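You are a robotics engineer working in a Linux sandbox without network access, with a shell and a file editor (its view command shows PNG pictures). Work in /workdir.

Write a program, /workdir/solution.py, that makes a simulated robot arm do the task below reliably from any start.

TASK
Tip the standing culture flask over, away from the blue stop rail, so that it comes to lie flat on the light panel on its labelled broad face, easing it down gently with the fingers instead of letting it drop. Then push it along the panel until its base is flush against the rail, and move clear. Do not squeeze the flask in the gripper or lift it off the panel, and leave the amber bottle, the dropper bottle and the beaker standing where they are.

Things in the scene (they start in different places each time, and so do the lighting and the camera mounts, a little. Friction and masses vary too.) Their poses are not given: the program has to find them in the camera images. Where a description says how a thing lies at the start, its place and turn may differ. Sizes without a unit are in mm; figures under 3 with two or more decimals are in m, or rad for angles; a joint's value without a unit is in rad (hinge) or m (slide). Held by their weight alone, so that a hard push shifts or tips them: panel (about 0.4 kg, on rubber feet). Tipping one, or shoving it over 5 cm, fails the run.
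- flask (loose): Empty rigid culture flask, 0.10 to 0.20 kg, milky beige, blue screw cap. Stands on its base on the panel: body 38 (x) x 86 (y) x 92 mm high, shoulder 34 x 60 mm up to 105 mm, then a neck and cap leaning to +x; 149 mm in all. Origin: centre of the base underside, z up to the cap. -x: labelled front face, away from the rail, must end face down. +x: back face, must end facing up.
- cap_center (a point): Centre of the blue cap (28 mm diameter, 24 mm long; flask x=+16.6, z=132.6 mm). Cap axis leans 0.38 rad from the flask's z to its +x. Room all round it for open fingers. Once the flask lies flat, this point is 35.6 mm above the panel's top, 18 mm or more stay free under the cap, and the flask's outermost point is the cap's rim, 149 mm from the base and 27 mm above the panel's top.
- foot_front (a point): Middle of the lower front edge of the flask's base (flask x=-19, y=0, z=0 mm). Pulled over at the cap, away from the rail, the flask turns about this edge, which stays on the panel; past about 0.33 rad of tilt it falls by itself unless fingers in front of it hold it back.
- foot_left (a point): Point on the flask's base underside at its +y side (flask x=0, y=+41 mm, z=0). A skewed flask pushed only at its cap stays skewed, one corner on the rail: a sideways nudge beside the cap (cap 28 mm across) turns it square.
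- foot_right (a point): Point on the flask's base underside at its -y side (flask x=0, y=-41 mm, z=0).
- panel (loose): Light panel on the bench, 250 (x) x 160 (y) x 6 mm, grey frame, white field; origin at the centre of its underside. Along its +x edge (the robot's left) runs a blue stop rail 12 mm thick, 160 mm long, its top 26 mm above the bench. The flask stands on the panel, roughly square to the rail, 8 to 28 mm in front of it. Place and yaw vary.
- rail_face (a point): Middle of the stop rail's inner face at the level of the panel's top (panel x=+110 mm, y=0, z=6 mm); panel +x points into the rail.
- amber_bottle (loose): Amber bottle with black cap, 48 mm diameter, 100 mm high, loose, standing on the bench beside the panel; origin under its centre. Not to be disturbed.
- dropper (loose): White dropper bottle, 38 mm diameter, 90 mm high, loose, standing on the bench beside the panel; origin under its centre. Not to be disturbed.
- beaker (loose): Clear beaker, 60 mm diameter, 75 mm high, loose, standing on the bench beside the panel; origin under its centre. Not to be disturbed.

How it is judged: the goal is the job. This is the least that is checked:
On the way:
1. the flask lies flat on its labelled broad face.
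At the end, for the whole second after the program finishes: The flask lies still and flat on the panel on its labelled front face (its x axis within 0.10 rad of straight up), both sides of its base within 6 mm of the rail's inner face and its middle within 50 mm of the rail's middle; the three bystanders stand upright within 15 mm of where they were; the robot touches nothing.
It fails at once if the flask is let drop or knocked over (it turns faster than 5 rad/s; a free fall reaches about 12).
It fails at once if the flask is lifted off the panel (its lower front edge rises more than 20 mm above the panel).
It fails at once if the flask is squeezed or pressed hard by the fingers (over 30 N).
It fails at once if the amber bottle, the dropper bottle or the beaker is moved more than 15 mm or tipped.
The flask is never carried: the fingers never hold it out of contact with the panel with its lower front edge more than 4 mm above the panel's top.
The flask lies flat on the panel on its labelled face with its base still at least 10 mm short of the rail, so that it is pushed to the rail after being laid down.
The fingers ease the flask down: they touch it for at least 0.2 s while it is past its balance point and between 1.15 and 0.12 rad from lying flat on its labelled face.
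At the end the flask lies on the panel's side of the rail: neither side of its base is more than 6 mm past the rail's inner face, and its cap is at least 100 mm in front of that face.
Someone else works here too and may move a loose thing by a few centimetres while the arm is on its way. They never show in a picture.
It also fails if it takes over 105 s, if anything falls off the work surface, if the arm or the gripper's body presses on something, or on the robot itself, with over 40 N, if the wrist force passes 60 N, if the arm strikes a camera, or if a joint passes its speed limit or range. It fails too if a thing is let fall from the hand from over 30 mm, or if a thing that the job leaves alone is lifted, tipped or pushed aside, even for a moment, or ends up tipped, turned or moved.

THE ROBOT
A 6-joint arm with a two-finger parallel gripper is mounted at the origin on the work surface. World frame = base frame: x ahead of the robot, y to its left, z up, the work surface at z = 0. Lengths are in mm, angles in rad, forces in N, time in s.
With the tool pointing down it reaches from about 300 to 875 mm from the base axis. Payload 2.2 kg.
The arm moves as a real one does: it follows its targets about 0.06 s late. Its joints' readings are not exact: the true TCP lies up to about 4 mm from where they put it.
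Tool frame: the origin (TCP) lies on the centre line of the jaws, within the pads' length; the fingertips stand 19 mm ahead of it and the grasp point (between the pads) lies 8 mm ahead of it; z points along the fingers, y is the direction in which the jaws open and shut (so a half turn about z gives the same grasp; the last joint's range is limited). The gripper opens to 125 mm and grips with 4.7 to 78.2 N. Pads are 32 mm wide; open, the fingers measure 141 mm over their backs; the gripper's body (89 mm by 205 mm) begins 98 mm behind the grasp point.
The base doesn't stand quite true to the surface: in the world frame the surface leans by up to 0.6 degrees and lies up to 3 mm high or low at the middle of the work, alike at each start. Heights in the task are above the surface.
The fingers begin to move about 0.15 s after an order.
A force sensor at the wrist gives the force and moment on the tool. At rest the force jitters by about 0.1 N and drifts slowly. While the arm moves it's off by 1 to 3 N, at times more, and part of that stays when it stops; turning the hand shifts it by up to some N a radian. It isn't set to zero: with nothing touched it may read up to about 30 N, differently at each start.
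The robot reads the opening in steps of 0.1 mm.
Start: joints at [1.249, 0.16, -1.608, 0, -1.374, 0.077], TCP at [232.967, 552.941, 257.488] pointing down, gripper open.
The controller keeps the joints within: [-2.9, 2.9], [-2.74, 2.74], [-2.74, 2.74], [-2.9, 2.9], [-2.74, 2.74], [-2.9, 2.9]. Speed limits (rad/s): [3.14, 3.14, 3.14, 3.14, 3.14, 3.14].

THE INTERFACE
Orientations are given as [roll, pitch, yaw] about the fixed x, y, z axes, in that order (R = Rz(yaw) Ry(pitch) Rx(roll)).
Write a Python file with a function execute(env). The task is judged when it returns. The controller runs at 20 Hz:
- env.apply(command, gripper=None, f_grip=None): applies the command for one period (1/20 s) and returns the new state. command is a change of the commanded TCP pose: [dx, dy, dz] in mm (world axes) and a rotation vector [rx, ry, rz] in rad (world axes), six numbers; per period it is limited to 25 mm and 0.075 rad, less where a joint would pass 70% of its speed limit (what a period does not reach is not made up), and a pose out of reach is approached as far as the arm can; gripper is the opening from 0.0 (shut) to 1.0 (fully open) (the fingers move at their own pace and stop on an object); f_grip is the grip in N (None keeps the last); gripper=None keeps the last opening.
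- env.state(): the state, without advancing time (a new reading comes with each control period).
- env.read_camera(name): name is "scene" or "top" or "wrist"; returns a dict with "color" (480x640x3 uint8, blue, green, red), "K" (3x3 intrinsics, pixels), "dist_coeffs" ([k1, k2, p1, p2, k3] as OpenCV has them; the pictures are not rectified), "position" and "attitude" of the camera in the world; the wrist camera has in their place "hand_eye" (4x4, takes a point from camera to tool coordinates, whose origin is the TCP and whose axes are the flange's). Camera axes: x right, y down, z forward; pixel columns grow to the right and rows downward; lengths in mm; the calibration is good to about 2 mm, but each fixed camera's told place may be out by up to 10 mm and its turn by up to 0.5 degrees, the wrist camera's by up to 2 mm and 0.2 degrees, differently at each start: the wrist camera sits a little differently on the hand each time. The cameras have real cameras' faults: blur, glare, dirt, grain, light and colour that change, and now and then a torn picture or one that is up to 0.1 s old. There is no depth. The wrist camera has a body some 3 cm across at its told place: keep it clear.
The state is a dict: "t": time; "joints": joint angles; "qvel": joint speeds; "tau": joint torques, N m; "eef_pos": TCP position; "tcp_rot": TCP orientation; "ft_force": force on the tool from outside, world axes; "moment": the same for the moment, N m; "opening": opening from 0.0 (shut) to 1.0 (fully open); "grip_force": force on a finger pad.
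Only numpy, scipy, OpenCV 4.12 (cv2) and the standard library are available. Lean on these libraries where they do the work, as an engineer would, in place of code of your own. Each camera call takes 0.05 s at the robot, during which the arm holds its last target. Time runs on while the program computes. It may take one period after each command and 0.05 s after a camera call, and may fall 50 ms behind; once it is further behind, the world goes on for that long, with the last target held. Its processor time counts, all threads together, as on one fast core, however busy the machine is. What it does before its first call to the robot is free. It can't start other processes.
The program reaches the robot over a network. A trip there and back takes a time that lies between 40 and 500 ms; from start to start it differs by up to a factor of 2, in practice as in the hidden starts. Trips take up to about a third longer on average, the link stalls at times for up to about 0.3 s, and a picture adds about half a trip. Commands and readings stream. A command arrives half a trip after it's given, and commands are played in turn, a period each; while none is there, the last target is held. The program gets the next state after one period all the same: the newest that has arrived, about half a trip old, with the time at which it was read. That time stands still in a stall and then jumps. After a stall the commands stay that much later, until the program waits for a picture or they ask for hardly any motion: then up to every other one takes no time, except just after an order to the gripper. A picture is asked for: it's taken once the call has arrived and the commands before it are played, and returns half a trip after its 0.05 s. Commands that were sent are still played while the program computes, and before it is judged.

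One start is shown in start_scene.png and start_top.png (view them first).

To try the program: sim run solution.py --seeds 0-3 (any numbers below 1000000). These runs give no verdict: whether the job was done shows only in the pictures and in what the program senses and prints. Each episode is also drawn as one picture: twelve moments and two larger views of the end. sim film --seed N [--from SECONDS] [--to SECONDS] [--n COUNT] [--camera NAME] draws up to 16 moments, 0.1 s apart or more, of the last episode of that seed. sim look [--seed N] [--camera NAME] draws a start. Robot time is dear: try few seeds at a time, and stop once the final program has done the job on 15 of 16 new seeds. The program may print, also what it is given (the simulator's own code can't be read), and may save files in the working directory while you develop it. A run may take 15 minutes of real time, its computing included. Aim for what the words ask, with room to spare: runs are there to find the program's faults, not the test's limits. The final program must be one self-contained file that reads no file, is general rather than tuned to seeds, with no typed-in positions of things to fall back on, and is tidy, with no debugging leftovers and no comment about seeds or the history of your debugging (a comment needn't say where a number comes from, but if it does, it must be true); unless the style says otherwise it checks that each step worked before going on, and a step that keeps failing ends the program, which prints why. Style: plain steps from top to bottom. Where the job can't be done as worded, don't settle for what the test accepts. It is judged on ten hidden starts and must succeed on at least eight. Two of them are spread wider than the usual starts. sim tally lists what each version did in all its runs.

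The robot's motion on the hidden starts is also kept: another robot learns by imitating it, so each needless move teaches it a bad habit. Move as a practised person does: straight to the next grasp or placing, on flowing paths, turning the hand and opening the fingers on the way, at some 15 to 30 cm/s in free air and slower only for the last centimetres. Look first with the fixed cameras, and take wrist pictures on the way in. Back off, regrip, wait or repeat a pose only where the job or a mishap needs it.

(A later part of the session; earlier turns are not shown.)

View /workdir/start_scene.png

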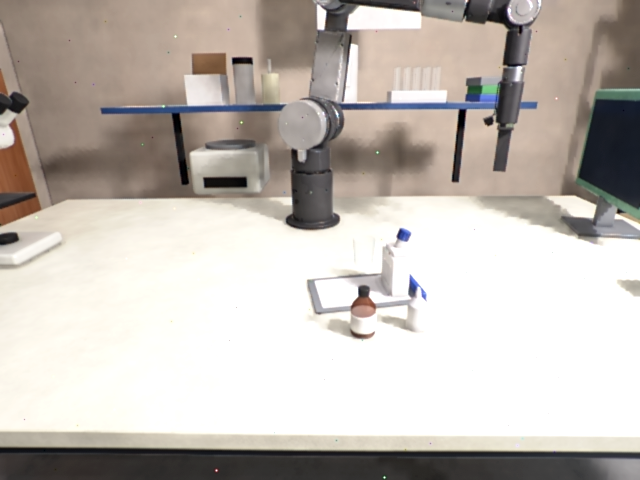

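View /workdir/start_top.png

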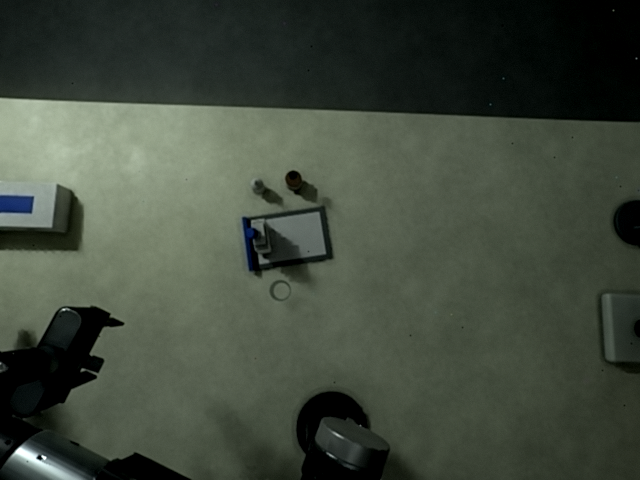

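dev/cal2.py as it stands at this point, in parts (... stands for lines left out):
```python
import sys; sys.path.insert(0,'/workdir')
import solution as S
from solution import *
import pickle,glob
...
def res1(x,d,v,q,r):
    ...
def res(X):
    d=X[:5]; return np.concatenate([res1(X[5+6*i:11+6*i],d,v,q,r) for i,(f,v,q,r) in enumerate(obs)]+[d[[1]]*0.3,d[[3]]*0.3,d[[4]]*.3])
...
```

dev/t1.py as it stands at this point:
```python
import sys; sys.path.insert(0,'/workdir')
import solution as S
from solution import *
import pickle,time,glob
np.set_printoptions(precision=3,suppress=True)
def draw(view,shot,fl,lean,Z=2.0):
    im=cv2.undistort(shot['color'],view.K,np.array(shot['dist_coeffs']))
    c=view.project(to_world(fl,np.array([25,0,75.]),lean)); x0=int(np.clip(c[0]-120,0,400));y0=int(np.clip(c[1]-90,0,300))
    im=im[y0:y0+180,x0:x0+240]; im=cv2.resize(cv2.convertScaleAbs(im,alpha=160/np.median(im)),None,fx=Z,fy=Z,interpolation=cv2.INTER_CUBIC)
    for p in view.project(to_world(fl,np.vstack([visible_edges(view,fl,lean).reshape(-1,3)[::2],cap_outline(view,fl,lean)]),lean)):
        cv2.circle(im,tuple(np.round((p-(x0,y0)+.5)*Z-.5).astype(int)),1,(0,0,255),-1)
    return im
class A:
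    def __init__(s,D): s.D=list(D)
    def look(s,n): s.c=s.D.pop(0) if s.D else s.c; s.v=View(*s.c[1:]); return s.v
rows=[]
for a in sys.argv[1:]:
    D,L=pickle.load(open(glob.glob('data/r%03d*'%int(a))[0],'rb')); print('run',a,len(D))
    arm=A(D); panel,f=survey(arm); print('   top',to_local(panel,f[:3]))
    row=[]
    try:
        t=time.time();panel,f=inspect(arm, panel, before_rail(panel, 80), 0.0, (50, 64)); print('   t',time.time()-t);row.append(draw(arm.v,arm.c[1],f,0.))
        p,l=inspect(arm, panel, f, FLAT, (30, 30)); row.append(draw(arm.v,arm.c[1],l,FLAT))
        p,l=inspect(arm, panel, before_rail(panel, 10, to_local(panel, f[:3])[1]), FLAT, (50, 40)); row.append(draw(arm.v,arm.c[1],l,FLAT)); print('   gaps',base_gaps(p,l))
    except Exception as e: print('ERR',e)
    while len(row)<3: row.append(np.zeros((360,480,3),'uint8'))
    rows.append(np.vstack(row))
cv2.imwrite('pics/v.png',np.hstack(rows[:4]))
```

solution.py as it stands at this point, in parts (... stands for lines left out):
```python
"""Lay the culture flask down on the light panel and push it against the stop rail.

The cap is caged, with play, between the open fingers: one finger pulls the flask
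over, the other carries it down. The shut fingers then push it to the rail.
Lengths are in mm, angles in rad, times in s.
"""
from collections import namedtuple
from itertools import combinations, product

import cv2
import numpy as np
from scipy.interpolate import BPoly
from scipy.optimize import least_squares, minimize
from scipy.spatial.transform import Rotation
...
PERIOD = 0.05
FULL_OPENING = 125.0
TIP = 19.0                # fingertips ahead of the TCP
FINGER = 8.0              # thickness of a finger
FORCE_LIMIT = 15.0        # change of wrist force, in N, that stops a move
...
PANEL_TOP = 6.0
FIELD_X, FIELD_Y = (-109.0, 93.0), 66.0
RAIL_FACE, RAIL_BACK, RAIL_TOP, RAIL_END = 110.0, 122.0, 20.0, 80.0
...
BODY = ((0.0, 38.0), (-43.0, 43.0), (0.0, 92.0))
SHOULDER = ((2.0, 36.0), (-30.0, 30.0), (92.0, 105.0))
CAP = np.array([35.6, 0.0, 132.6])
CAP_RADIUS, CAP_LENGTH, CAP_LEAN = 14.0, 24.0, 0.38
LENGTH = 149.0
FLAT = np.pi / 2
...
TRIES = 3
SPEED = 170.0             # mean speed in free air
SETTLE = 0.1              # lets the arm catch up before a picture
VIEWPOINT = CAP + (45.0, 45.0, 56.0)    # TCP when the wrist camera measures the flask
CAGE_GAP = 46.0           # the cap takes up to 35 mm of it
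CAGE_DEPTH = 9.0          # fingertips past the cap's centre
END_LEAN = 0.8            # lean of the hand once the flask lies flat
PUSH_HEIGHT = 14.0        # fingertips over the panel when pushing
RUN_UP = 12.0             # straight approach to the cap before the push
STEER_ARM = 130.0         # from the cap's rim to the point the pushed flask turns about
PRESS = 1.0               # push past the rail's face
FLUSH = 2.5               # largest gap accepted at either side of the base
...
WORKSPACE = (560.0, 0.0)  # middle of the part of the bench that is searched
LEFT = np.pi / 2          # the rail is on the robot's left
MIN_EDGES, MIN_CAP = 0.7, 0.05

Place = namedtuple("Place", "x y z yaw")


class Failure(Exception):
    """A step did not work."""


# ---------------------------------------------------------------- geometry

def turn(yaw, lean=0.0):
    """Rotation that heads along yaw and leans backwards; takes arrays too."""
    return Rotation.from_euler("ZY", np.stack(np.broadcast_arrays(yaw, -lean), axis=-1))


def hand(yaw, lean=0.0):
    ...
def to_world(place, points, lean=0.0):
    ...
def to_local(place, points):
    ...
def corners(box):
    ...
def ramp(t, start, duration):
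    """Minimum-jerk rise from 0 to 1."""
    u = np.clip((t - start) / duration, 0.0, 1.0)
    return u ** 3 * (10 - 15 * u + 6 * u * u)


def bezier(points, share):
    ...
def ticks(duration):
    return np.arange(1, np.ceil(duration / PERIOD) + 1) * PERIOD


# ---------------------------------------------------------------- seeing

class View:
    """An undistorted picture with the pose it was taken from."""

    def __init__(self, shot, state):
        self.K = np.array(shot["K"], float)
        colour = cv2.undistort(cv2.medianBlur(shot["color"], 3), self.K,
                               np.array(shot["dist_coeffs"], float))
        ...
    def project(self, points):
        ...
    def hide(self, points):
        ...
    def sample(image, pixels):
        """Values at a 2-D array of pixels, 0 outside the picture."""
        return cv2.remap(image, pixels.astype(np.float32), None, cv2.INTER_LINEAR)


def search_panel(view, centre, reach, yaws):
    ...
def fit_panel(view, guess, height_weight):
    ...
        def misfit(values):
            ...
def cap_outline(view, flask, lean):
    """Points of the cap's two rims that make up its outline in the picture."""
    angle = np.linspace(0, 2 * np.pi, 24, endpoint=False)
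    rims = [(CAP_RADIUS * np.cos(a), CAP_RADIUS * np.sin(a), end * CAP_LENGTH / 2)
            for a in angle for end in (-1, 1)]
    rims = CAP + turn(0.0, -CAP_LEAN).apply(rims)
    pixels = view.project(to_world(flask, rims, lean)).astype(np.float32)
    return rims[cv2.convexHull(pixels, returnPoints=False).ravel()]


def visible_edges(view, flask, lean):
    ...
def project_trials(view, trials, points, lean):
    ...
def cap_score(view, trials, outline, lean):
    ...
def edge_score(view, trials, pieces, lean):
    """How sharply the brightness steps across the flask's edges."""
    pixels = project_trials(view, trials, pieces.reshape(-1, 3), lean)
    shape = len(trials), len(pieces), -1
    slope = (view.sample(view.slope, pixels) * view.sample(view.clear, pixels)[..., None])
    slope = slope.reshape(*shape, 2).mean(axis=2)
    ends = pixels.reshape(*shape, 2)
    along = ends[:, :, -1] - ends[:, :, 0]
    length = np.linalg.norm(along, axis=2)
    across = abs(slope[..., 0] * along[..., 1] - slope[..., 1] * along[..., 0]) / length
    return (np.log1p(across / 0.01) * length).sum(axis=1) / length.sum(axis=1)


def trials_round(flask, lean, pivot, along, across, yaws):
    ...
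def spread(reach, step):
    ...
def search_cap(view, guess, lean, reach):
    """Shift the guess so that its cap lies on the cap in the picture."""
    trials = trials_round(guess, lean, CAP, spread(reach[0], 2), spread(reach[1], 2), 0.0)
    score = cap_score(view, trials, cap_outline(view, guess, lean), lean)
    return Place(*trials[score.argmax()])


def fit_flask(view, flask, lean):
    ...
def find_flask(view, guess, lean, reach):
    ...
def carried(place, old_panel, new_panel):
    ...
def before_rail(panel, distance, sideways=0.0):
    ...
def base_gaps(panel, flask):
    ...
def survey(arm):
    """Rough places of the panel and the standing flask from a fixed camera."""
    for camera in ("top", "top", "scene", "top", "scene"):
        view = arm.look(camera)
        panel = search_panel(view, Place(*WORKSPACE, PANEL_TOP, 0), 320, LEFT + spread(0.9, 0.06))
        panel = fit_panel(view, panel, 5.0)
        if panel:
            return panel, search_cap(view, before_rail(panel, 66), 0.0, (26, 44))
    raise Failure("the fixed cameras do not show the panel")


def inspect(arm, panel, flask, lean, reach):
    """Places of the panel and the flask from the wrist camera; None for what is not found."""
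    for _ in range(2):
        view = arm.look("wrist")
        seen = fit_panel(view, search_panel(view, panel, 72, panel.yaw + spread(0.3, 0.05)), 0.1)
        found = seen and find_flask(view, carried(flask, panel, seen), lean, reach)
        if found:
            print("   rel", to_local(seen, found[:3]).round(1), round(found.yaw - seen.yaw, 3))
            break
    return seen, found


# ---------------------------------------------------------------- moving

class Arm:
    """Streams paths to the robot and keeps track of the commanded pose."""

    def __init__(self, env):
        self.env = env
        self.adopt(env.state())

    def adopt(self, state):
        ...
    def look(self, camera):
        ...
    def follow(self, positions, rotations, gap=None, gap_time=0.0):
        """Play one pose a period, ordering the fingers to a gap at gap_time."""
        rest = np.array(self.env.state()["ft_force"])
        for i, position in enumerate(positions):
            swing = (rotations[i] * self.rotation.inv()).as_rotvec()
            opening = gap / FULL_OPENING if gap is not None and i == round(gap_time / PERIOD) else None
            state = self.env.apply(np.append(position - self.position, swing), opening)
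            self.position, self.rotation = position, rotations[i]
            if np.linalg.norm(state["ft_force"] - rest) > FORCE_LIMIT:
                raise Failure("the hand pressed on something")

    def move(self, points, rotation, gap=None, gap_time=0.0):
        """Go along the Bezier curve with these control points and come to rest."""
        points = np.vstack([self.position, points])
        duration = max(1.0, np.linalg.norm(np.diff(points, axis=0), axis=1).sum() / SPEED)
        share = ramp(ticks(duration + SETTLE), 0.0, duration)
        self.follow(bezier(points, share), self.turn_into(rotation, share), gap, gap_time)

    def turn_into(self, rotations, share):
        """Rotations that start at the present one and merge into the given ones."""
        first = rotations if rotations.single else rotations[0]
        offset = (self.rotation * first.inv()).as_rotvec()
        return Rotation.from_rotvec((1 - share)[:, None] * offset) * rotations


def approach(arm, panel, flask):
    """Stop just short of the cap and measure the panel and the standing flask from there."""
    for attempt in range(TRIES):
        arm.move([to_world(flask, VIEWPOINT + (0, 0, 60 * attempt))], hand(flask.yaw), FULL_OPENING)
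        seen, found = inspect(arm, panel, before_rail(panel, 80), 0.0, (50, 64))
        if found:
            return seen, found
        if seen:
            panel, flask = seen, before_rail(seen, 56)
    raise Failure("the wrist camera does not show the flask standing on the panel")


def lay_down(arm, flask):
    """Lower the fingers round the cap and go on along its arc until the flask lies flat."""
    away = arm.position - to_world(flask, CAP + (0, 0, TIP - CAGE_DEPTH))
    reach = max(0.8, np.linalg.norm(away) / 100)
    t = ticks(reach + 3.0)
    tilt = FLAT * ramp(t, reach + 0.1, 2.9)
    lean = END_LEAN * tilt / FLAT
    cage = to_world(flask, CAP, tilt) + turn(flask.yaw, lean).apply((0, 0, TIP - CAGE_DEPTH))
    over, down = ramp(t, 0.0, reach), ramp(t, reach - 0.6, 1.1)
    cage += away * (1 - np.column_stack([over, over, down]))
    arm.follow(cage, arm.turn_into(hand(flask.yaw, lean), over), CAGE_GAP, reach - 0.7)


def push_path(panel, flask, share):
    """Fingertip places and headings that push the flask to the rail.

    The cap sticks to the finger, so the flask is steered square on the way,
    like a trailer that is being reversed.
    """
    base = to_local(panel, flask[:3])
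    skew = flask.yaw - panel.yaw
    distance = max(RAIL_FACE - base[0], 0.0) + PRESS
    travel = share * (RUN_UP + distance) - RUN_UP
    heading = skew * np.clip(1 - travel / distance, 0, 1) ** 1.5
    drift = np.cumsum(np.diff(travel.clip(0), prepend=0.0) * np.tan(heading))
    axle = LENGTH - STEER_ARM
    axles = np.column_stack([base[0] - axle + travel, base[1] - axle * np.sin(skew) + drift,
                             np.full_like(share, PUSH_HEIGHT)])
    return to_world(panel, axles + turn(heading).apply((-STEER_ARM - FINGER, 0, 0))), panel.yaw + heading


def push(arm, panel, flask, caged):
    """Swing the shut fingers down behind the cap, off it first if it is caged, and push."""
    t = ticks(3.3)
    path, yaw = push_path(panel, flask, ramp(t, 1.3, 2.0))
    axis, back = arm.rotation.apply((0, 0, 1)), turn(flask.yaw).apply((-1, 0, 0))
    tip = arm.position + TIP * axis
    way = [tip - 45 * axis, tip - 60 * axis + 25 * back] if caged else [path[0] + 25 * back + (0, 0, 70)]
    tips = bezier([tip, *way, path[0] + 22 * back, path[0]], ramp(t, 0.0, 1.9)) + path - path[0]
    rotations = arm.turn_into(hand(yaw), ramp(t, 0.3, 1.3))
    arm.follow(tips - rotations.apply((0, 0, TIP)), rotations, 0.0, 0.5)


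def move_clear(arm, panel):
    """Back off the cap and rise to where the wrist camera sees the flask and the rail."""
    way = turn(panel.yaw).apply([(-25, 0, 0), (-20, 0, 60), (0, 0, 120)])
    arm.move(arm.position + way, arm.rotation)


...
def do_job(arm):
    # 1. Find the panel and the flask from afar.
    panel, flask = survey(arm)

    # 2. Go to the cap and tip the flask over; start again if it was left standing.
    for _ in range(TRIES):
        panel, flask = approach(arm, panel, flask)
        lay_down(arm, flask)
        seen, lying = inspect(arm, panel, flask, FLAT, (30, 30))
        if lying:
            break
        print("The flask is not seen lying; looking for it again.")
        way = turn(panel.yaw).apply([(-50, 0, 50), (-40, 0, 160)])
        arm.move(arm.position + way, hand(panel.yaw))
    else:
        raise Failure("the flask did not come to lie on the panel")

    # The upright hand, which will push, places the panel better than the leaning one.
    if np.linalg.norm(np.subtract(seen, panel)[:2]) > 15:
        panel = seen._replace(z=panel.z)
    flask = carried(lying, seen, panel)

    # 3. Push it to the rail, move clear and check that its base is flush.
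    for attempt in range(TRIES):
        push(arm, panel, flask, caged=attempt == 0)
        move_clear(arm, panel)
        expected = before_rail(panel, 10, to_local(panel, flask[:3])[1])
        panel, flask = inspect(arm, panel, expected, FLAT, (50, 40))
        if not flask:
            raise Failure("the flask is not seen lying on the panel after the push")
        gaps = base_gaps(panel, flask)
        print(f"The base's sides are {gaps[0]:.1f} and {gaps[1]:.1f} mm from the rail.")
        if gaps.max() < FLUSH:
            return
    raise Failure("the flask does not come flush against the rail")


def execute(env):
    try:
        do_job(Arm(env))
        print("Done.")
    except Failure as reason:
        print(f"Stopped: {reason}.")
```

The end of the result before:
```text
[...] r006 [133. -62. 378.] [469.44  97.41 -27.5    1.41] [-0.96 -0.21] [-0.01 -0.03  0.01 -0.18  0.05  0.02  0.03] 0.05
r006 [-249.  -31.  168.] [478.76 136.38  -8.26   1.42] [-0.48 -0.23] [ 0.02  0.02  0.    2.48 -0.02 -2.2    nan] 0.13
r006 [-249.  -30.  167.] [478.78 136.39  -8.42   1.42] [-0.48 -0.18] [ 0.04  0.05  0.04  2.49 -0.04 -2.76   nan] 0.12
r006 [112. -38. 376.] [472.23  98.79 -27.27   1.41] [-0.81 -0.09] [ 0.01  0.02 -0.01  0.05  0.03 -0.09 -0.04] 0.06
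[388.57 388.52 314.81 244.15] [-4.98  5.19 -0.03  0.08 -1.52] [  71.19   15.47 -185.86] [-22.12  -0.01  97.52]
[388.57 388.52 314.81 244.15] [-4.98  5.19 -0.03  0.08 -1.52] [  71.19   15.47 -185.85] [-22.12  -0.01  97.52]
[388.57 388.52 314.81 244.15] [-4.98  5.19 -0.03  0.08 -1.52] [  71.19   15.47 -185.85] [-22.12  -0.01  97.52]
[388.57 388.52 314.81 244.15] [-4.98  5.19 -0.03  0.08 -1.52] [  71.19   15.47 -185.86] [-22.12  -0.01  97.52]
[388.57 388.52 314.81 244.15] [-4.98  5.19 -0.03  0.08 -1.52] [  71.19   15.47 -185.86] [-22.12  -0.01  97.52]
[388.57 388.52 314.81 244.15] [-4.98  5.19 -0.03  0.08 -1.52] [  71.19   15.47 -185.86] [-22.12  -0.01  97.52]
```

```bash
cd /workdir; sed -i 's/\[d\[\[1\]\]\*0.3,d\[\[3\]\]\*0.3,d\[\[4\]\]\*.3\])/[np.tile(d[[1,3]]*.3,3000)])/' dev/cal2.py; python3 dev/cal2.py | head -24
```

```text
grow [-0.4   0.   -0.32  0.   -0.49]
r001 [ 90. -77. 379.] [501.89  16.97   6.29   1.91] [-0.59 -0.18] [-0.07 -0.25  0.05 -0.82  0.09  0.92  0.08] 0.09
r001 [-239.  -73.  159.] [503.02  19.62  10.07   1.92] [-0.71 -0.38] [ 0.03  0.17  0.02  2.11  0.01 -0.83 -1.17] 0.13
r001 [-95. -78. 311.] [497.65  20.47   4.35   1.91] [-0.75  0.29] [-0.03  0.1  -0.01  0.43 -0.09  0.3    nan] 0.06
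r002 [ 92. -79. 379.] [599.84 -75.74   6.12   1.27] [-0.73  0.12] [-0.05  0.04 -0.01 -0.24  0.04  1.34 -0.11] 0.1
r002 [-236.  -61.  163.] [602.64 -70.48   7.73   1.27] [-1.19 -0.49] [ 0.02  0.05  0.02  0.99 -0.08 -0.35   nan] 0.08
r002 [-93. -66. 314.] [597.76 -72.16   2.98   1.27] [-0.48  0.61] [-0.02  0.05 -0.01  0.43 -0.06  0.79  0.07] 0.05
r003 [139. -35. 379.] [600.1  -76.69   6.22   1.27] [-0.86  0.1 ] [-0.03 -0.04  0.01 -0.28  0.87  0.13 -0.01] 0.07
r003 [-243.  -34.  164.] [603.38 -69.29   7.17   1.27] [-0.76 -0.07] [ 0.02  0.03  0.01  0.34 -0.06 -0.89   nan] 0.1
r003 [-65. -61. 341.] [601.16 -73.9    5.01   1.27] [-0.64  0.21] [ 0.01  0.04  0.    0.39 -0.08  0.61  0.06] 0.03
r003 [-62. -53. 339.] [601.21 -73.79   4.79   1.27] [-0.44  0.32] [-0.04 -0.01  0.01  0.39 -0.04  0.32 -0.04] 0.05
r004 [129. -32. 379.] [590.85   8.32   5.66   1.26] [-1.    0.14] [-0.    0.05 -0.01 -0.94  0.21  0.03 -0.12] 0.08
r004 [-239.  -63.  164.] [591.98  13.     8.17   1.27] [-1.43 -0.46] [ 0.03  0.06 -0.02  1.42 -0.15 -1.01   nan] 0.19
r004 [-239.  -63.  164.] [591.75  12.53   7.97   1.27] [-1.5  -0.55] [ 0.05  0.13 -0.    1.51 -0.06 -1.12   nan] 0.16
r004 [121. -33. 374.] [590.94   8.43   5.74   1.26] [-0.97  0.12] [-0.01  0.02 -0.01 -0.79  0.02  0.1  -0.13] 0.07
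r005 [135. -59. 378.] [478.11  48.14   6.27   1.64] [-0.98  0.03] [-0.02  0.    0.   -0.62  0.23  0.14 -0.03] 0.06
r005 [-246.  -50.  166.] [478.43  55.25   5.63   1.65] [-1.23  1.79] [ 0.04  0.01  0.09  4.66 -0.19 -0.12   nan] 0.6
r005 [-246.  -50.  166.] [478.47  54.86   5.63   1.64] [-1.31  1.68] [-0.08  0.02  0.04  4.5  -0.16 -0.14   nan] 0.63
r005 [115. -30. 375.] [478.48  48.39   6.33   1.63] [-0.9  -0.02] [ 0.   -0.02  0.01 -0.52  0.14 -0.03  0.08] 0.07
r006 [133. -62. 378.] [477.01 110.77   5.24   1.41] [-1.32 -0.13] [-0.03 -0.09  0.02 -0.73  0.08  0.1   0.03] 0.07
r006 [-249.  -31.  168.] [478.55 117.01   5.57   1.42] [-0.92 -0.19] [ 0.02  0.06  0.01  3.72 -0.02 -2.45   nan] 0.14
r006 [-249.  -30.  167.] [478.56 117.03   5.39   1.41] [-0.93 -0.14] [ 0.04  0.07  0.06  3.73 -0.04 -3.01   nan] 0.12
r006 [112. -38. 376.] [477.48 110.61   5.16   1.41] [-1.12 -0.04] [ 0.01 -0.03  0.   -0.38  0.11 -0.1  -0.02] 0.07
[388.57 388.52 314.81 244.15] [-4.98  5.19 -0.03  0.08 -1.52] [  71.19   15.47 -185.86] [-22.12  -0.01  97.52]
```

```bash
cd /workdir; cat > solution.py <<'E'
"""Lay the culture flask down on the light panel and push it against the stop rail.

The cap is caged, with play, between the open fingers: one finger pulls the flask
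over, the other eases it down. The shut fingers then push it to the rail.
Lengths are in mm, angles in rad, times in s.
"""
from collections import namedtuple
from copy import copy
from itertools import combinations, product

import cv2
import numpy as np
from scipy.interpolate import BPoly
from scipy.optimize import least_squares
from scipy.spatial.transform import Rotation

cv2.setNumThreads(1)

# Robot.
PERIOD = 0.05
FULL_OPENING = 125.0
TIP = 19.0                # fingertips ahead of the TCP
FINGER = 8.0              # thickness of a finger
FORCE_LIMIT = 12.0        # change of wrist force, in N, that stops a move

# Panel, in its own frame with z = 0 on its top.
PANEL_TOP = 6.0
FIELD_X, FIELD_Y = (-109.0, 93.0), 65.7
RAIL_FACE, RAIL_BACK, RAIL_TOP, RAIL_END = 110.0, 122.0, 20.0, 80.0

# Flask, in a frame at the middle of the base's front edge, about which it tips.
BODY = ((0.0, 38.0), (-43.0, 43.0), (0.0, 92.0))
SHOULDER = ((2.0, 36.0), (-30.0, 30.0), (92.0, 105.0))
CAP = np.array([35.6, 0.0, 132.6])
CAP_RADIUS, CAP_LENGTH, CAP_LEAN = 14.0, 24.0, 0.38
LENGTH = 149.0
UPRIGHT, FLAT = 0.0, np.pi / 2

# Seeing.
WORKSPACE = (560.0, 0.0)  # middle of the part of the bench that is searched
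LEFT = np.pi / 2          # the rail is on the robot's left
MIN_EDGES, MIN_CAP = 1.0, 0.6     # least scores for a flask to count as seen

# Moves.
TRIES = 3
SPEED = 170.0             # mean speed in free air
SETTLE = 0.1              # lets the arm catch up before a picture
VIEWPOINT = CAP + (35.0, 55.0, 56.0)    # TCP when the wrist camera measures the flask
CAGE_GAP = 46.0           # the cap takes up to 35 mm of it
CAGE_DEPTH = 9.0          # fingertips past the cap's centre
END_LEAN = 0.8            # lean of the hand once the flask lies flat
PUSH_HEIGHT = 14.0        # fingertips over the panel when pushing
RUN_UP = 12.0             # straight approach to the cap before the push
STEER_ARM = 115.0         # from the cap's rim to the point the pushed flask turns about
PRESS = 0.7               # push past the rail's face
FLUSH = 2.5               # largest gap accepted at either side of the base


class Failure(Exception):
    """A step did not work."""


# ---------------------------------------------------------------- geometry

class Frame(namedtuple("Frame", "origin rotation")):
    """A pose in the world."""

    def to_world(self, points):
        return self.rotation.apply(points) + self.origin

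    def to_local(self, points):
        return self.rotation.inv().apply(points - self.origin)


class Flask(namedtuple("Flask", "x y yaw tilt")):
    """The flask's pose in the panel's frame; the fields may be arrays of poses."""

    def to_panel(self, points):
        origin = np.stack(np.broadcast_arrays(self.x, self.y, 0.0), axis=-1)
        return turn(self.yaw, self.tilt).apply(points) + origin


def turn(yaw, lean=0.0):
    """Rotation that heads along yaw and leans backwards; takes arrays too."""
    return Rotation.from_euler("ZY", np.stack(np.broadcast_arrays(yaw, -lean), axis=-1))


def hand(panel, yaw=0.0, lean=0.0):
    """Tool pointing down at the panel, jaws opening along yaw, camera to the right of that."""
    return panel.rotation * turn(yaw, lean) * Rotation.from_matrix([[0, -1, 0], [-1, 0, 0], [0, 0, -1]])


def corners(box):
    return np.array(list(product(*box)), float)


def spread(reach, step):
    return np.arange(-reach, reach + step / 2, step)


def ramp(t, start, duration):
    """Minimum-jerk rise from 0 to 1."""
    u = np.clip((t - start) / duration, 0.0, 1.0)
    return u ** 3 * (10 - 15 * u + 6 * u * u)


def bezier(points, share):
    return BPoly(np.array(points)[:, None], [0, 1])(share)


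def ticks(duration):
    return np.arange(1, np.ceil(duration / PERIOD) + 1) * PERIOD


# ---------------------------------------------------------------- seeing

class View:
    """An undistorted picture with the pose it was taken from."""

    def __init__(self, shot, state):
        self.K = np.array(shot["K"], float)
        colour = cv2.undistort(cv2.medianBlur(shot["color"], 3), self.K,
                               np.array(shot["dist_coeffs"], float))
        blue, green, red = cv2.split(cv2.GaussianBlur(colour.astype(np.float32), (0, 0), 0.8) + 8)
        self.light = cv2.log((blue + green + red) / 3)
        self.slope = cv2.merge(np.gradient(self.light)[::-1])
        self.blue = cv2.log(2 * blue / (green + red))
        self.clear = np.zeros(blue.shape, np.float32)       # 1 where the hand hides nothing
        self.clear[4:-4, 4:-4] = 1
        if "hand_eye" not in shot:
            self.R = Rotation.from_euler("xyz", shot["attitude"]).as_matrix()
            self.eye = np.array(shot["position"], float)
            return
        tool = Frame(np.array(state["eef_pos"]), Rotation.from_euler("xyz", state["tcp_rot"]))
        hand_eye = np.array(shot["hand_eye"], float)
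        self.R = tool.rotation.as_matrix() @ hand_eye[:3, :3]
        self.eye = tool.to_world(hand_eye[:3, 3])
        jaw = state["opening"] * FULL_OPENING / 2
        for box in (((-19, 19), (jaw - 2, jaw + 11), (-90, 21)),
                    ((-19, 19), (-jaw - 11, 2 - jaw), (-90, 21)),
                    ((-45, 18), (-110, 110), (-100, -88))):
            pixels = self.project(tool.to_world(corners(box))).astype(np.int32)
            cv2.fillConvexPoly(self.clear, cv2.convexHull(pixels), 0)

    def within(self, frame):
        """The same view, taking points in the frame's coordinates."""
        view = copy(self)
        view.R, view.eye = frame.rotation.inv().as_matrix() @ self.R, frame.to_local(self.eye)
        return view

    def project(self, points):
        ray = (points - self.eye) @ (self.R @ self.K.T)
        return ray[..., :2] / ray[..., 2:]


def sample(image, pixels):
    """Values at a 2-D array of pixels, 0 outside the picture."""
    return cv2.remap(image, pixels.astype(np.float32), None, cv2.INTER_LINEAR)


def search_panel(view, guess, reach, yaw_reach):
    """Rough pose of the panel: match its dark frame in a plan view round the guess."""
    cell, half = 4.0, 152.0
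    x, y = np.meshgrid(*[spread(reach + half, cell)] * 2)
    pixels = view.within(guess).project(np.dstack([x, y, np.zeros_like(x)]))
    dark = cv2.morphologyEx(sample(view.light, pixels), cv2.MORPH_BLACKHAT, np.ones((11, 11)))
    dark = np.minimum(dark, 0.4) * sample(view.clear, pixels)
    u, v = np.meshgrid(*[spread(half, cell)] * 2)
    found = []
    for yaw in spread(yaw_reach, 0.05):
        along, across = u * np.cos(yaw) + v * np.sin(yaw), abs(v * np.cos(yaw) - u * np.sin(yaw))
        field = (along > FIELD_X[0]) & (along < FIELD_X[1]) & (across < FIELD_Y)
        frame = ((abs(along) < 125) & (across < RAIL_END) & ~field).astype(np.float32)
        match = cv2.matchTemplate(dark, frame - cv2.GaussianBlur(frame, (0, 0), 3), cv2.TM_CCORR)
        _, score, _, (col, row) = cv2.minMaxLoc(match)
        found.append((score, col * cell - reach, row * cell - reach, yaw))
    _, x, y, yaw = max(found)
    return Frame(guess.to_world((x, y, 0)), guess.rotation * turn(yaw))


def scan_edge(view, start, end, inward, image, reach):
    """Find a model edge in the picture: rows of model point, pixel normal and pixel distance."""
    count = int(np.linalg.norm(np.subtract(end, start)) / 4)
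    model = np.linspace(start, end, count + 2)[1:-1]
    pixels = view.project(model)
    normal = (pixels[-1] - pixels[0])[::-1] * (1, -1)
    normal *= np.sign(normal @ (view.project(model[0] + inward) - pixels[0])) / np.linalg.norm(normal)
    offsets = spread(2 + reach * view.K[0, 0] / np.linalg.norm(view.eye), 0.5)
    scan = pixels[:, None] + offsets[:, None] * normal
    rise = np.gradient(cv2.GaussianBlur(sample(image, scan), (7, 1), 0), axis=1)
    peak = np.clip(rise.argmax(axis=1), 1, len(offsets) - 2)
    before, top, after = (rise[np.arange(count), peak + k] for k in (-1, 0, 1))
    shift = offsets[peak] + 0.25 * (after - before) / np.maximum(2 * top - before - after, 1e-6)
    good = (top > 0.01) & (top >= np.maximum(before, after)) & (sample(view.clear, scan).min(axis=1) > 0.5)
    return np.column_stack([model, np.tile(normal, (count, 1)), pixels @ normal + shift])[good]


def fit_panel(view, guess, trust):
    """Refine the panel's pose on the edges of its white field and of the rail.

    trust is the weight kept on the guess's height and lean.
    Returns the pose and the number of edge points that agree with it.
    """
    (near, far), side = FIELD_X, FIELD_Y
    edges = (((near, -side, 0), (far, -side, 0), (0, 1, 0), view.light),
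             ((near, side, 0), (far, side, 0), (0, -1, 0), view.light),
             ((near, -side, 0), (near, side, 0), (1, 0, 0), view.light),
             ((RAIL_BACK, -RAIL_END, RAIL_TOP), (RAIL_BACK, RAIL_END, RAIL_TOP), (-1, 0, 0), view.blue))

    def moved(step):
        return Frame(guess.to_world(step[:3]), guess.rotation * Rotation.from_rotvec(step[3:] / 300))

    def misfit(step):
        pixels = view.project(moved(step).to_world(rows[:, :3]))
        return np.append((pixels * rows[:, 3:5]).sum(axis=1) - rows[:, 5], trust * step[2:5])

    step = np.zeros(6)
    for reach in (10.0, 3.0):
        rows = np.vstack([scan_edge(view.within(moved(step)), *edge, reach) for edge in edges])
        fit = least_squares(misfit, step, loss="soft_l1", f_scale=0.3, ftol=1e-3, max_nfev=25)
        step = fit.x
    return moved(step), np.sum(abs(fit.fun[:-3]) < 1.0)


def cap_outline(view, flask):
    """Points of the cap's two rims that make up its outline in the picture."""
    rims = [(CAP_RADIUS * np.cos(angle), CAP_RADIUS * np.sin(angle), end * CAP_LENGTH / 2)
            for angle in np.linspace(0, 2 * np.pi, 24, endpoint=False) for end in (-1, 1)]
    rims = CAP + turn(0.0, -CAP_LEAN).apply(rims)
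    pixels = view.project(flask.to_panel(rims)).astype(np.float32)
    return rims[cv2.convexHull(pixels, returnPoints=False).ravel()]


def visible_edges(view, flask):
    """The edges of body and shoulder that the camera sees, cut into pieces of six points."""
    pieces = []
    for box in (BODY, SHOULDER):
        for a, b in combinations(corners(box), 2):
            if np.count_nonzero(a - b) == 1:
                count = max(1, round(np.linalg.norm(a - b) / 18))
                pieces.extend(np.linspace(a, b, 6 * count + 2)[1:-1].reshape(count, 6, 3))
    pieces = np.array(pieces)
    middle = pieces.mean(axis=1)
    eye = turn(flask.yaw, flask.tilt).inv().apply(view.eye - (flask.x, flask.y, 0))
    rays = middle[:, None] + np.linspace(0, 0.5, 150)[:, None] * (eye - middle)[:, None]
    hidden = (np.linalg.norm(rays - CAP, axis=2) < CAP_RADIUS + 4).any(axis=1)
    for low, high in (np.transpose(BODY), np.transpose(SHOULDER)):
        hidden |= ((rays > low + 0.05) & (rays < high - 0.05)).all(axis=2).any(axis=1)
    hidden |= flask.to_panel(middle)[:, 2] < 1      # lost in the shadow on the panel
    return pieces[~hidden]


def trials_round(flask, pivot, along, across, yaws):
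    """Poses got by shifting the flask and turning it about one of its points."""
    dx, dy, dyaw = (values.ravel() for values in np.meshgrid(along, across, yaws))
    x, y, _ = (flask.to_panel(pivot) - turn(flask.yaw + dyaw, flask.tilt).apply(pivot)).T
    return Flask(x + dx, y + dy, flask.yaw + dyaw, np.full_like(x, flask.tilt))


def project_trials(view, trials, points):
    turned = points @ turn(trials.yaw, trials.tilt).inv().as_matrix()
    return view.project(turned + trials.to_panel(np.zeros(3))[:, None])


def cap_score(view, trials, outline):
    """Share of the cap's outline along which the picture turns blue inwards."""
    pixels = project_trials(view, trials, outline)
    outward = pixels - pixels.mean(axis=1, keepdims=True)
    outward *= 2.5 / np.linalg.norm(outward, axis=2, keepdims=True)
    step = sample(view.blue, pixels - outward) - sample(view.blue, pixels + outward)
    clear = sample(view.clear, pixels)
    return (np.tanh(step / 0.15) * clear).sum(axis=1) / np.maximum(clear.sum(axis=1), 0.7 * len(outline))


def edge_score(view, trials, pieces):
    """How sharply the brightness steps across the flask's edges."""
    pixels = project_trials(view, trials, pieces.reshape(-1, 3))
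    shape = len(pixels), len(pieces), 6
    clear = sample(view.clear, pixels).reshape(shape).min(axis=2)
    slope = sample(view.slope, pixels).reshape(*shape, 2).mean(axis=2)
    pixels = pixels.reshape(*shape, 2)
    along = pixels[:, :, -1] - pixels[:, :, 0]
    length = np.linalg.norm(along, axis=2)
    across = abs(slope[..., 0] * along[..., 1] - slope[..., 1] * along[..., 0]) / length
    weight = length * clear
    return (np.log1p(across / 0.01) * weight).sum(axis=1) / np.maximum(weight.sum(axis=1), 0.5 * length.sum(axis=1))


def search_cap(view, guess, reach):
    """Shift the guess so that its cap lies on the cap in the picture."""
    trials = trials_round(guess, CAP, spread(reach[0], 2.0), spread(reach[1], 2.0), 0.0)
    return Flask(*np.transpose(trials)[cap_score(view, trials, cap_outline(view, guess)).argmax()])


def find_flask(view, guess, reach):
    """The flask within reach of a guess, at the guess's tilt; None if it is not seen so."""
    flask = search_cap(view, guess, reach)
    for pivot, shifts, yaws in ((CAP, spread(2.0, 1.0), spread(0.3, 0.015)),
                                (np.mean(BODY, axis=1), spread(1.2, 0.4), spread(0.02, 0.004))):
        trials = trials_round(flask, pivot, shifts, shifts, yaws)
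        edges = edge_score(view, trials, visible_edges(view, flask))
        cap = cap_score(view, trials, cap_outline(view, flask))
        best = (edges + cap).argmax()
        flask = Flask(*np.transpose(trials)[best])
    print("   flask", np.round(flask, 3), round(edges[best], 2), round(cap[best], 2))
    return flask if edges[best] > MIN_EDGES and cap[best] > MIN_CAP else None


def find_panel(view, guess, trust):
    """The panel at or near where it was last seen; None if it is not found."""
    panel, support = fit_panel(view, guess, trust)
    if support < 100:
        panel, support = max((panel, support), fit_panel(view, search_panel(view, guess, 72, 0.3), trust),
                             key=lambda fit: fit[1])
    print("   panel", panel.origin.round(1), panel.rotation.as_euler("xyz").round(3), support)
    return panel if support >= 55 else None


def survey(arm):
    """Rough poses of the panel and the standing flask from a fixed camera."""
    bench = Frame(np.array([*WORKSPACE, PANEL_TOP]), turn(LEFT))
    for camera in ("top", "top", "scene", "top", "scene"):
        view = arm.look(camera)
        panel, support = fit_panel(view, search_panel(view, bench, 320, 0.9), 5.0)
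        print("   panel", panel.origin.round(1), panel.rotation.as_euler("xyz").round(3), support)
        if support >= 90:
            return panel, search_cap(view.within(panel), Flask(RAIL_FACE - 66, 0, 0, UPRIGHT), (26, 44))
    raise Failure("the fixed cameras do not show the panel")


def inspect(arm, panel, guess, reach, trust=0.5):
    """Poses of the panel and the flask from the wrist camera; None for what is not found."""
    for _ in range(2):
        view = arm.look("wrist")
        seen = find_panel(view, panel, trust)
        flask = seen and find_flask(view.within(seen), guess, reach)
        if flask:
            break
    return seen, flask


# ---------------------------------------------------------------- moving

class Arm:
    """Streams paths to the robot and keeps track of the commanded pose."""

    def __init__(self, env):
        self.env = env
        self.adopt(env.state())

    def adopt(self, state):
        self.position = np.array(state["eef_pos"], float)
        self.rotation = Rotation.from_euler("xyz", state["tcp_rot"])

    def look(self, camera):
        shot = self.env.read_camera(camera)
        state = self.env.state()
        self.adopt(state)
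        return View(shot, state)

    def follow(self, positions, rotations, gap=None, gap_time=0.0):
        """Play one pose a period, ordering the fingers to a gap at gap_time."""
        rest = np.array(self.env.state()["ft_force"])
        for i, position in enumerate(positions):
            swing = (rotations[i] * self.rotation.inv()).as_rotvec()
            opening = gap / FULL_OPENING if gap is not None and i == round(gap_time / PERIOD) else None
            state = self.env.apply(np.append(position - self.position, swing), opening)
            self.position, self.rotation = position, rotations[i]
            if np.linalg.norm(state["ft_force"] - rest) > FORCE_LIMIT:
                raise Failure("the hand pressed on something")

    def move(self, points, rotation, gap=None):
        """Go along the Bezier curve with these control points and come to rest."""
        points = np.vstack([self.position, points])
        duration = max(1.0, np.linalg.norm(np.diff(points, axis=0), axis=1).sum() / SPEED)
        share = ramp(ticks(duration + SETTLE), 0.0, duration)
        self.follow(bezier(points, share), self.merge_into(rotation, share), gap, duration / 2)

    def merge_into(self, rotations, share):
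        """Rotations that start at the present one and merge into the given ones."""
        first = rotations if rotations.single else rotations[0]
        offset = (self.rotation * first.inv()).as_rotvec()
        return Rotation.from_rotvec((1 - share)[:, None] * offset) * rotations


def approach(arm, panel, flask):
    """Stop just short of the cap and measure the panel and the standing flask from there."""
    for attempt in range(TRIES):
        viewpoint = flask.to_panel(VIEWPOINT + (0, 20 * attempt, 40 * attempt))
        arm.move([panel.to_world(viewpoint)], hand(panel, flask.yaw), FULL_OPENING)
        seen, found = inspect(arm, panel, Flask(RAIL_FACE - 80, 0, 0, UPRIGHT), (50, 64), trust=0.1)
        if found:
            return seen, found
        panel = seen or panel
    raise Failure("the wrist camera does not show the flask standing on the panel")


def lay_down(arm, panel, flask):
    """Lower the fingers round the cap and go on along its arc until the flask lies flat."""
    away = panel.to_local(arm.position) - flask.to_panel(CAP + (0, 0, TIP - CAGE_DEPTH))
    reach = max(0.8, np.linalg.norm(away) / 100)
    t = ticks(reach + 3.0)
    tilt = FLAT * ramp(t, reach + 0.1, 2.9)
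    lean = END_LEAN * tilt / FLAT
    over, down = ramp(t, 0.0, reach), ramp(t, reach - 0.6, 1.1)
    cage = flask._replace(tilt=tilt).to_panel(CAP) + turn(flask.yaw, lean).apply((0, 0, TIP - CAGE_DEPTH))
    cage += away * (1 - np.column_stack([over, over, down]))
    arm.follow(panel.to_world(cage), arm.merge_into(hand(panel, flask.yaw, lean), over), CAGE_GAP, reach - 0.7)


def push_path(flask, share):
    """Fingertip places and headings that push the flask to the rail.

    The cap sticks to the finger, so the flask is steered square on the way,
    like a trailer that is being reversed.
    """
    distance = max(RAIL_FACE - flask.x, 0.0) + PRESS
    travel = share * (RUN_UP + distance) - RUN_UP
    heading = flask.yaw * np.clip(1 - travel / distance, 0, 1) ** 1.5
    drift = np.cumsum(np.diff(travel.clip(0), prepend=0.0) * np.tan(heading))
    axle = LENGTH - STEER_ARM
    axles = np.column_stack([RAIL_FACE + PRESS - distance + travel - axle,
                             flask.y - axle * np.sin(flask.yaw) + drift,
                             np.full_like(share, PUSH_HEIGHT)])
    return axles + turn(heading).apply((-STEER_ARM - FINGER, 0, 0)), heading


def push(arm, panel, flask, caged):
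    """Swing the shut fingers down behind the cap, off it first if it is caged, and push."""
    t = ticks(3.3)
    path, heading = push_path(flask, ramp(t, 1.3, 2.0))
    axis = (panel.rotation.inv() * arm.rotation).apply((0, 0, 1))
    back = turn(flask.yaw).apply((-1, 0, 0))
    tip = panel.to_local(arm.position) + TIP * axis
    way = [tip - 45 * axis, tip - 60 * axis + 25 * back] if caged else [path[0] + 25 * back + (0, 0, 70)]
    tips = bezier([tip, *way, path[0] + 22 * back, path[0]], ramp(t, 0.0, 1.9)) + path - path[0]
    rotations = arm.merge_into(hand(panel, heading), ramp(t, 0.3, 1.3))
    arm.follow(panel.to_world(tips) - rotations.apply((0, 0, TIP)), rotations, 0.0, 0.5)


def move_clear(arm, panel):
    """Back off the cap and rise to where the wrist camera sees the flask and the rail."""
    arm.move(arm.position + panel.rotation.apply([(-25, 0, 0), (-20, 0, 60), (0, 0, 120)]), arm.rotation)


# ---------------------------------------------------------------- the job

def do_job(arm):
    # 1. Find the panel and the flask from afar.
    panel, flask = survey(arm)

    # 2. Go to the cap and tip the flask over.
    for _ in range(TRIES):
        panel, flask = approach(arm, panel, flask)
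        lay_down(arm, panel, flask)
        seen, lying = inspect(arm, panel, flask._replace(tilt=FLAT), (30, 30))
        if lying:
            break
        raise Failure("dev")
    flask = lying

    # 3. Push it to the rail, move clear and check that its base is flush.
    for attempt in range(TRIES):
        push(arm, panel, flask, caged=attempt == 0)
        move_clear(arm, panel)
        panel, flask = inspect(arm, panel, Flask(RAIL_FACE - 30, flask.y, 0, FLAT), (36, 40))
        if not flask:
            raise Failure("the flask is not seen lying on the panel after the push")
        gaps = RAIL_FACE - flask.to_panel([(0, y, 0) for y in BODY[1]])[:, 0]
        print(f"The base's sides are {gaps[0]:.1f} and {gaps[1]:.1f} mm from the rail.")
        if gaps.max() < FLUSH:
            return
    raise Failure("the flask does not come flush against the rail")


def execute(env):
    try:
        do_job(Arm(env))
        print("Done.")
    except Failure as reason:
        print(f"Stopped: {reason}.")
E
cat > dev/t1.py <<'E'
import sys; sys.path.insert(0,'/workdir')
import solution as S
from solution import *
import pickle,time,glob
np.set_printoptions(precision=3,suppress=True)
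S.MIN_CAP=S.MIN_EDGES=0
def draw(view,shot,fl,Z=2.0):
    im=cv2.undistort(shot['color'],view.K,np.array(shot['dist_coeffs']))
    c=view.project(fl.to_panel(np.array([25,0,75.]))); x0=int(np.clip(c[0]-120,0,400));y0=int(np.clip(c[1]-90,0,300))
    im=im[y0:y0+180,x0:x0+240]; im=cv2.resize(cv2.convertScaleAbs(im,alpha=160/np.median(im)),None,fx=Z,fy=Z,interpolation=cv2.INTER_CUBIC)
    for p in view.project(fl.to_panel(np.vstack([visible_edges(view,fl).reshape(-1,3)[::2],cap_outline(view,fl)]))):
        cv2.circle(im,tuple(np.round((p-(x0,y0)+.5)*Z-.5).astype(int)),1,(0,0,255),-1)
    return im
class A:
    def __init__(s,D): s.D=list(D)
    def look(s,n): s.c=s.D.pop(0) if s.D else s.c; s.v=View(*s.c[1:]); return s.v
rows=[]
for a in sys.argv[1:]:
    D,L=pickle.load(open(glob.glob('data/r%03d*'%int(a))[0],'rb')); print('run',a,len(D))
    arm=A(D); panel,f=survey(arm); print('   top',np.array(f))
    row=[]
    try:
        t=time.time();panel,f=inspect(arm, panel, Flask(30,0,0,0.), (50, 64),.1); print('   t %.2f'%(time.time()-t));row.append(draw(arm.v.within(panel),arm.c[1],f))
        p,l=inspect(arm, panel, f._replace(tilt=FLAT), (30, 30)); row.append(draw(arm.v.within(p),arm.c[1],l))
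        while arm.D and arm.D[0][2]['eef_pos'][2]<100: arm.D.pop(0)
        p,l=inspect(arm, panel, Flask(80,l.y,0,FLAT), (36, 40)); row.append(draw(arm.v.within(p),arm.c[1],l))
        if int(a) in (4,5,6): print('   false standing:'); find_flask(arm.v.within(p),Flask(30,0,0,0.), (50, 64))
    except Exception as e: print('ERR',repr(e))
    while len(row)<3: row.append(np.zeros((360,480,3),'uint8'))
    rows.append(np.vstack(row))
cv2.imwrite('pics/v.png',np.hstack(rows[-4:]))
E
python3 dev/t1.py 1 2 3 4 5 6
```

View /workdir/pics/v.png

```text
run 1 5
   panel [500.1  34.1   6. ] [-0.     0.     1.913] 172
   top [48. -2.  0.  0.]
   panel [501.9  17.    6.3] [0.    0.014 1.912] 148
   flask [50.409 -3.236 -0.014  0.   ] 1.6 0.84
   t 0.16
   panel [503.5  18.9  10.6] [-0.001  0.015  1.915] 109
   flask [52.803 -3.004 -0.022  1.571] 1.9 0.86
   panel [497.7  20.3   4.9] [0.01  0.012 1.912] 131
   flask [107.448  -4.737  -0.053   1.571] 1.8 0.97
run 2 5
   panel [617.5 -73.4   6. ] [-0.     0.     1.269] 172
   top [66. 10.  0.  0.]
   panel [599.9 -75.8   7.3] [-0.003  0.006  1.266] 138
   flask [59.151 11.275 -0.094  0.   ] 1.86 0.66
   t 0.15
   panel [602.7 -70.7   7.9] [-0.006  0.017  1.272] 111
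   flask [57.04  11.074 -0.072  1.571] 1.97 0.69
   panel [597.8 -72.4   3.3] [0.01  0.01  1.265] 127
   flask [105.468   7.783  -0.116   1.571] 2.0 0.89
run 3 5
   panel [617.5 -73.4   6. ] [-0.     0.     1.269] 172
   top [66. 10.  0.  0.]
   panel [600.2 -76.4   7.2] [-0.005  0.013  1.266] 142
   flask [55.519 10.495 -0.087  0.   ] 1.65 0.87
   t 0.17
   panel [603.2 -69.9   7.5] [-0.006  0.014  1.269] 120
   flask [57.519 10.895 -0.087  1.571] 1.96 0.7
   panel [601.2 -74.    5.6] [0.001 0.013 1.266] 133
   flask [107.161  19.846   0.06    1.571] 2.12 0.88
run 4 8
   panel [586.    9.7   6. ] [-0.   -0.    1.25] 164
   top [ 58. -10.   0.   0.]
   panel [590.9   8.5   6.9] [-0.005  0.011  1.262] 144
   flask [56.036 -4.399 -0.045  0.   ] 1.59 0.87
   t 0.12
   panel [592.2  13.    8.3] [-0.007  0.02   1.266] 105
   flask [57.636 -2.799 -0.045  1.571] 2.09 0.79
   panel [591.    8.6   7. ] [-0.005  0.012  1.261] 152
   flask [54.95  -4.333 -0.064  1.571] 1.6 0.83
   false standing:
   flask [70.168 15.552  0.296  0.   ] 0.96 0.28
run 5 10
   panel [483.7  43.8   6. ] [-0.    -0.     1.636] 172
   top [ 70. -26.   0.   0.]
   panel [478.1  48.4   8. ] [-0.001  0.007  1.636] 140
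   flask [48.43  -1.55  -0.037  0.   ] 1.46 0.86
   t 0.11
   panel [479.   54.3   6.4] [0.034 0.025 1.639] 77
   flask [47.567  1.414 -0.04   1.571] 1.99 0.75
   panel [478.5  48.5   7.4] [-0.     0.01   1.635] 157
   flask [46.466 -0.151 -0.045  1.571] 1.39 0.85
   false standing:
   flask [ 68.459 -57.611   0.235   0.   ] 0.7 0.34
run 6 13
   panel [478.7 113.1   6. ] [-0.    -0.     1.406] 172
   top [ 60. -32.   0.   0.]
   panel [477.2 111.1   7.2] [-0.006  0.013  1.412] 145
   flask [47.479 -3.638 -0.072  0.   ] 1.33 0.86
   t 0.10
   panel [478.5 116.2   6.1] [-0.005  0.017  1.413] 117
   flask [48.47  -3.57  -0.099  1.571] 2.07 0.79
   panel [477.5 110.7   6.4] [-0.006  0.013  1.411] 157
   flask [45.27  -3.468 -0.105  1.571] 1.69 0.94
   false standing:
   flask [68.706 12.318  0.32   0.   ] 0.9 0.28
```

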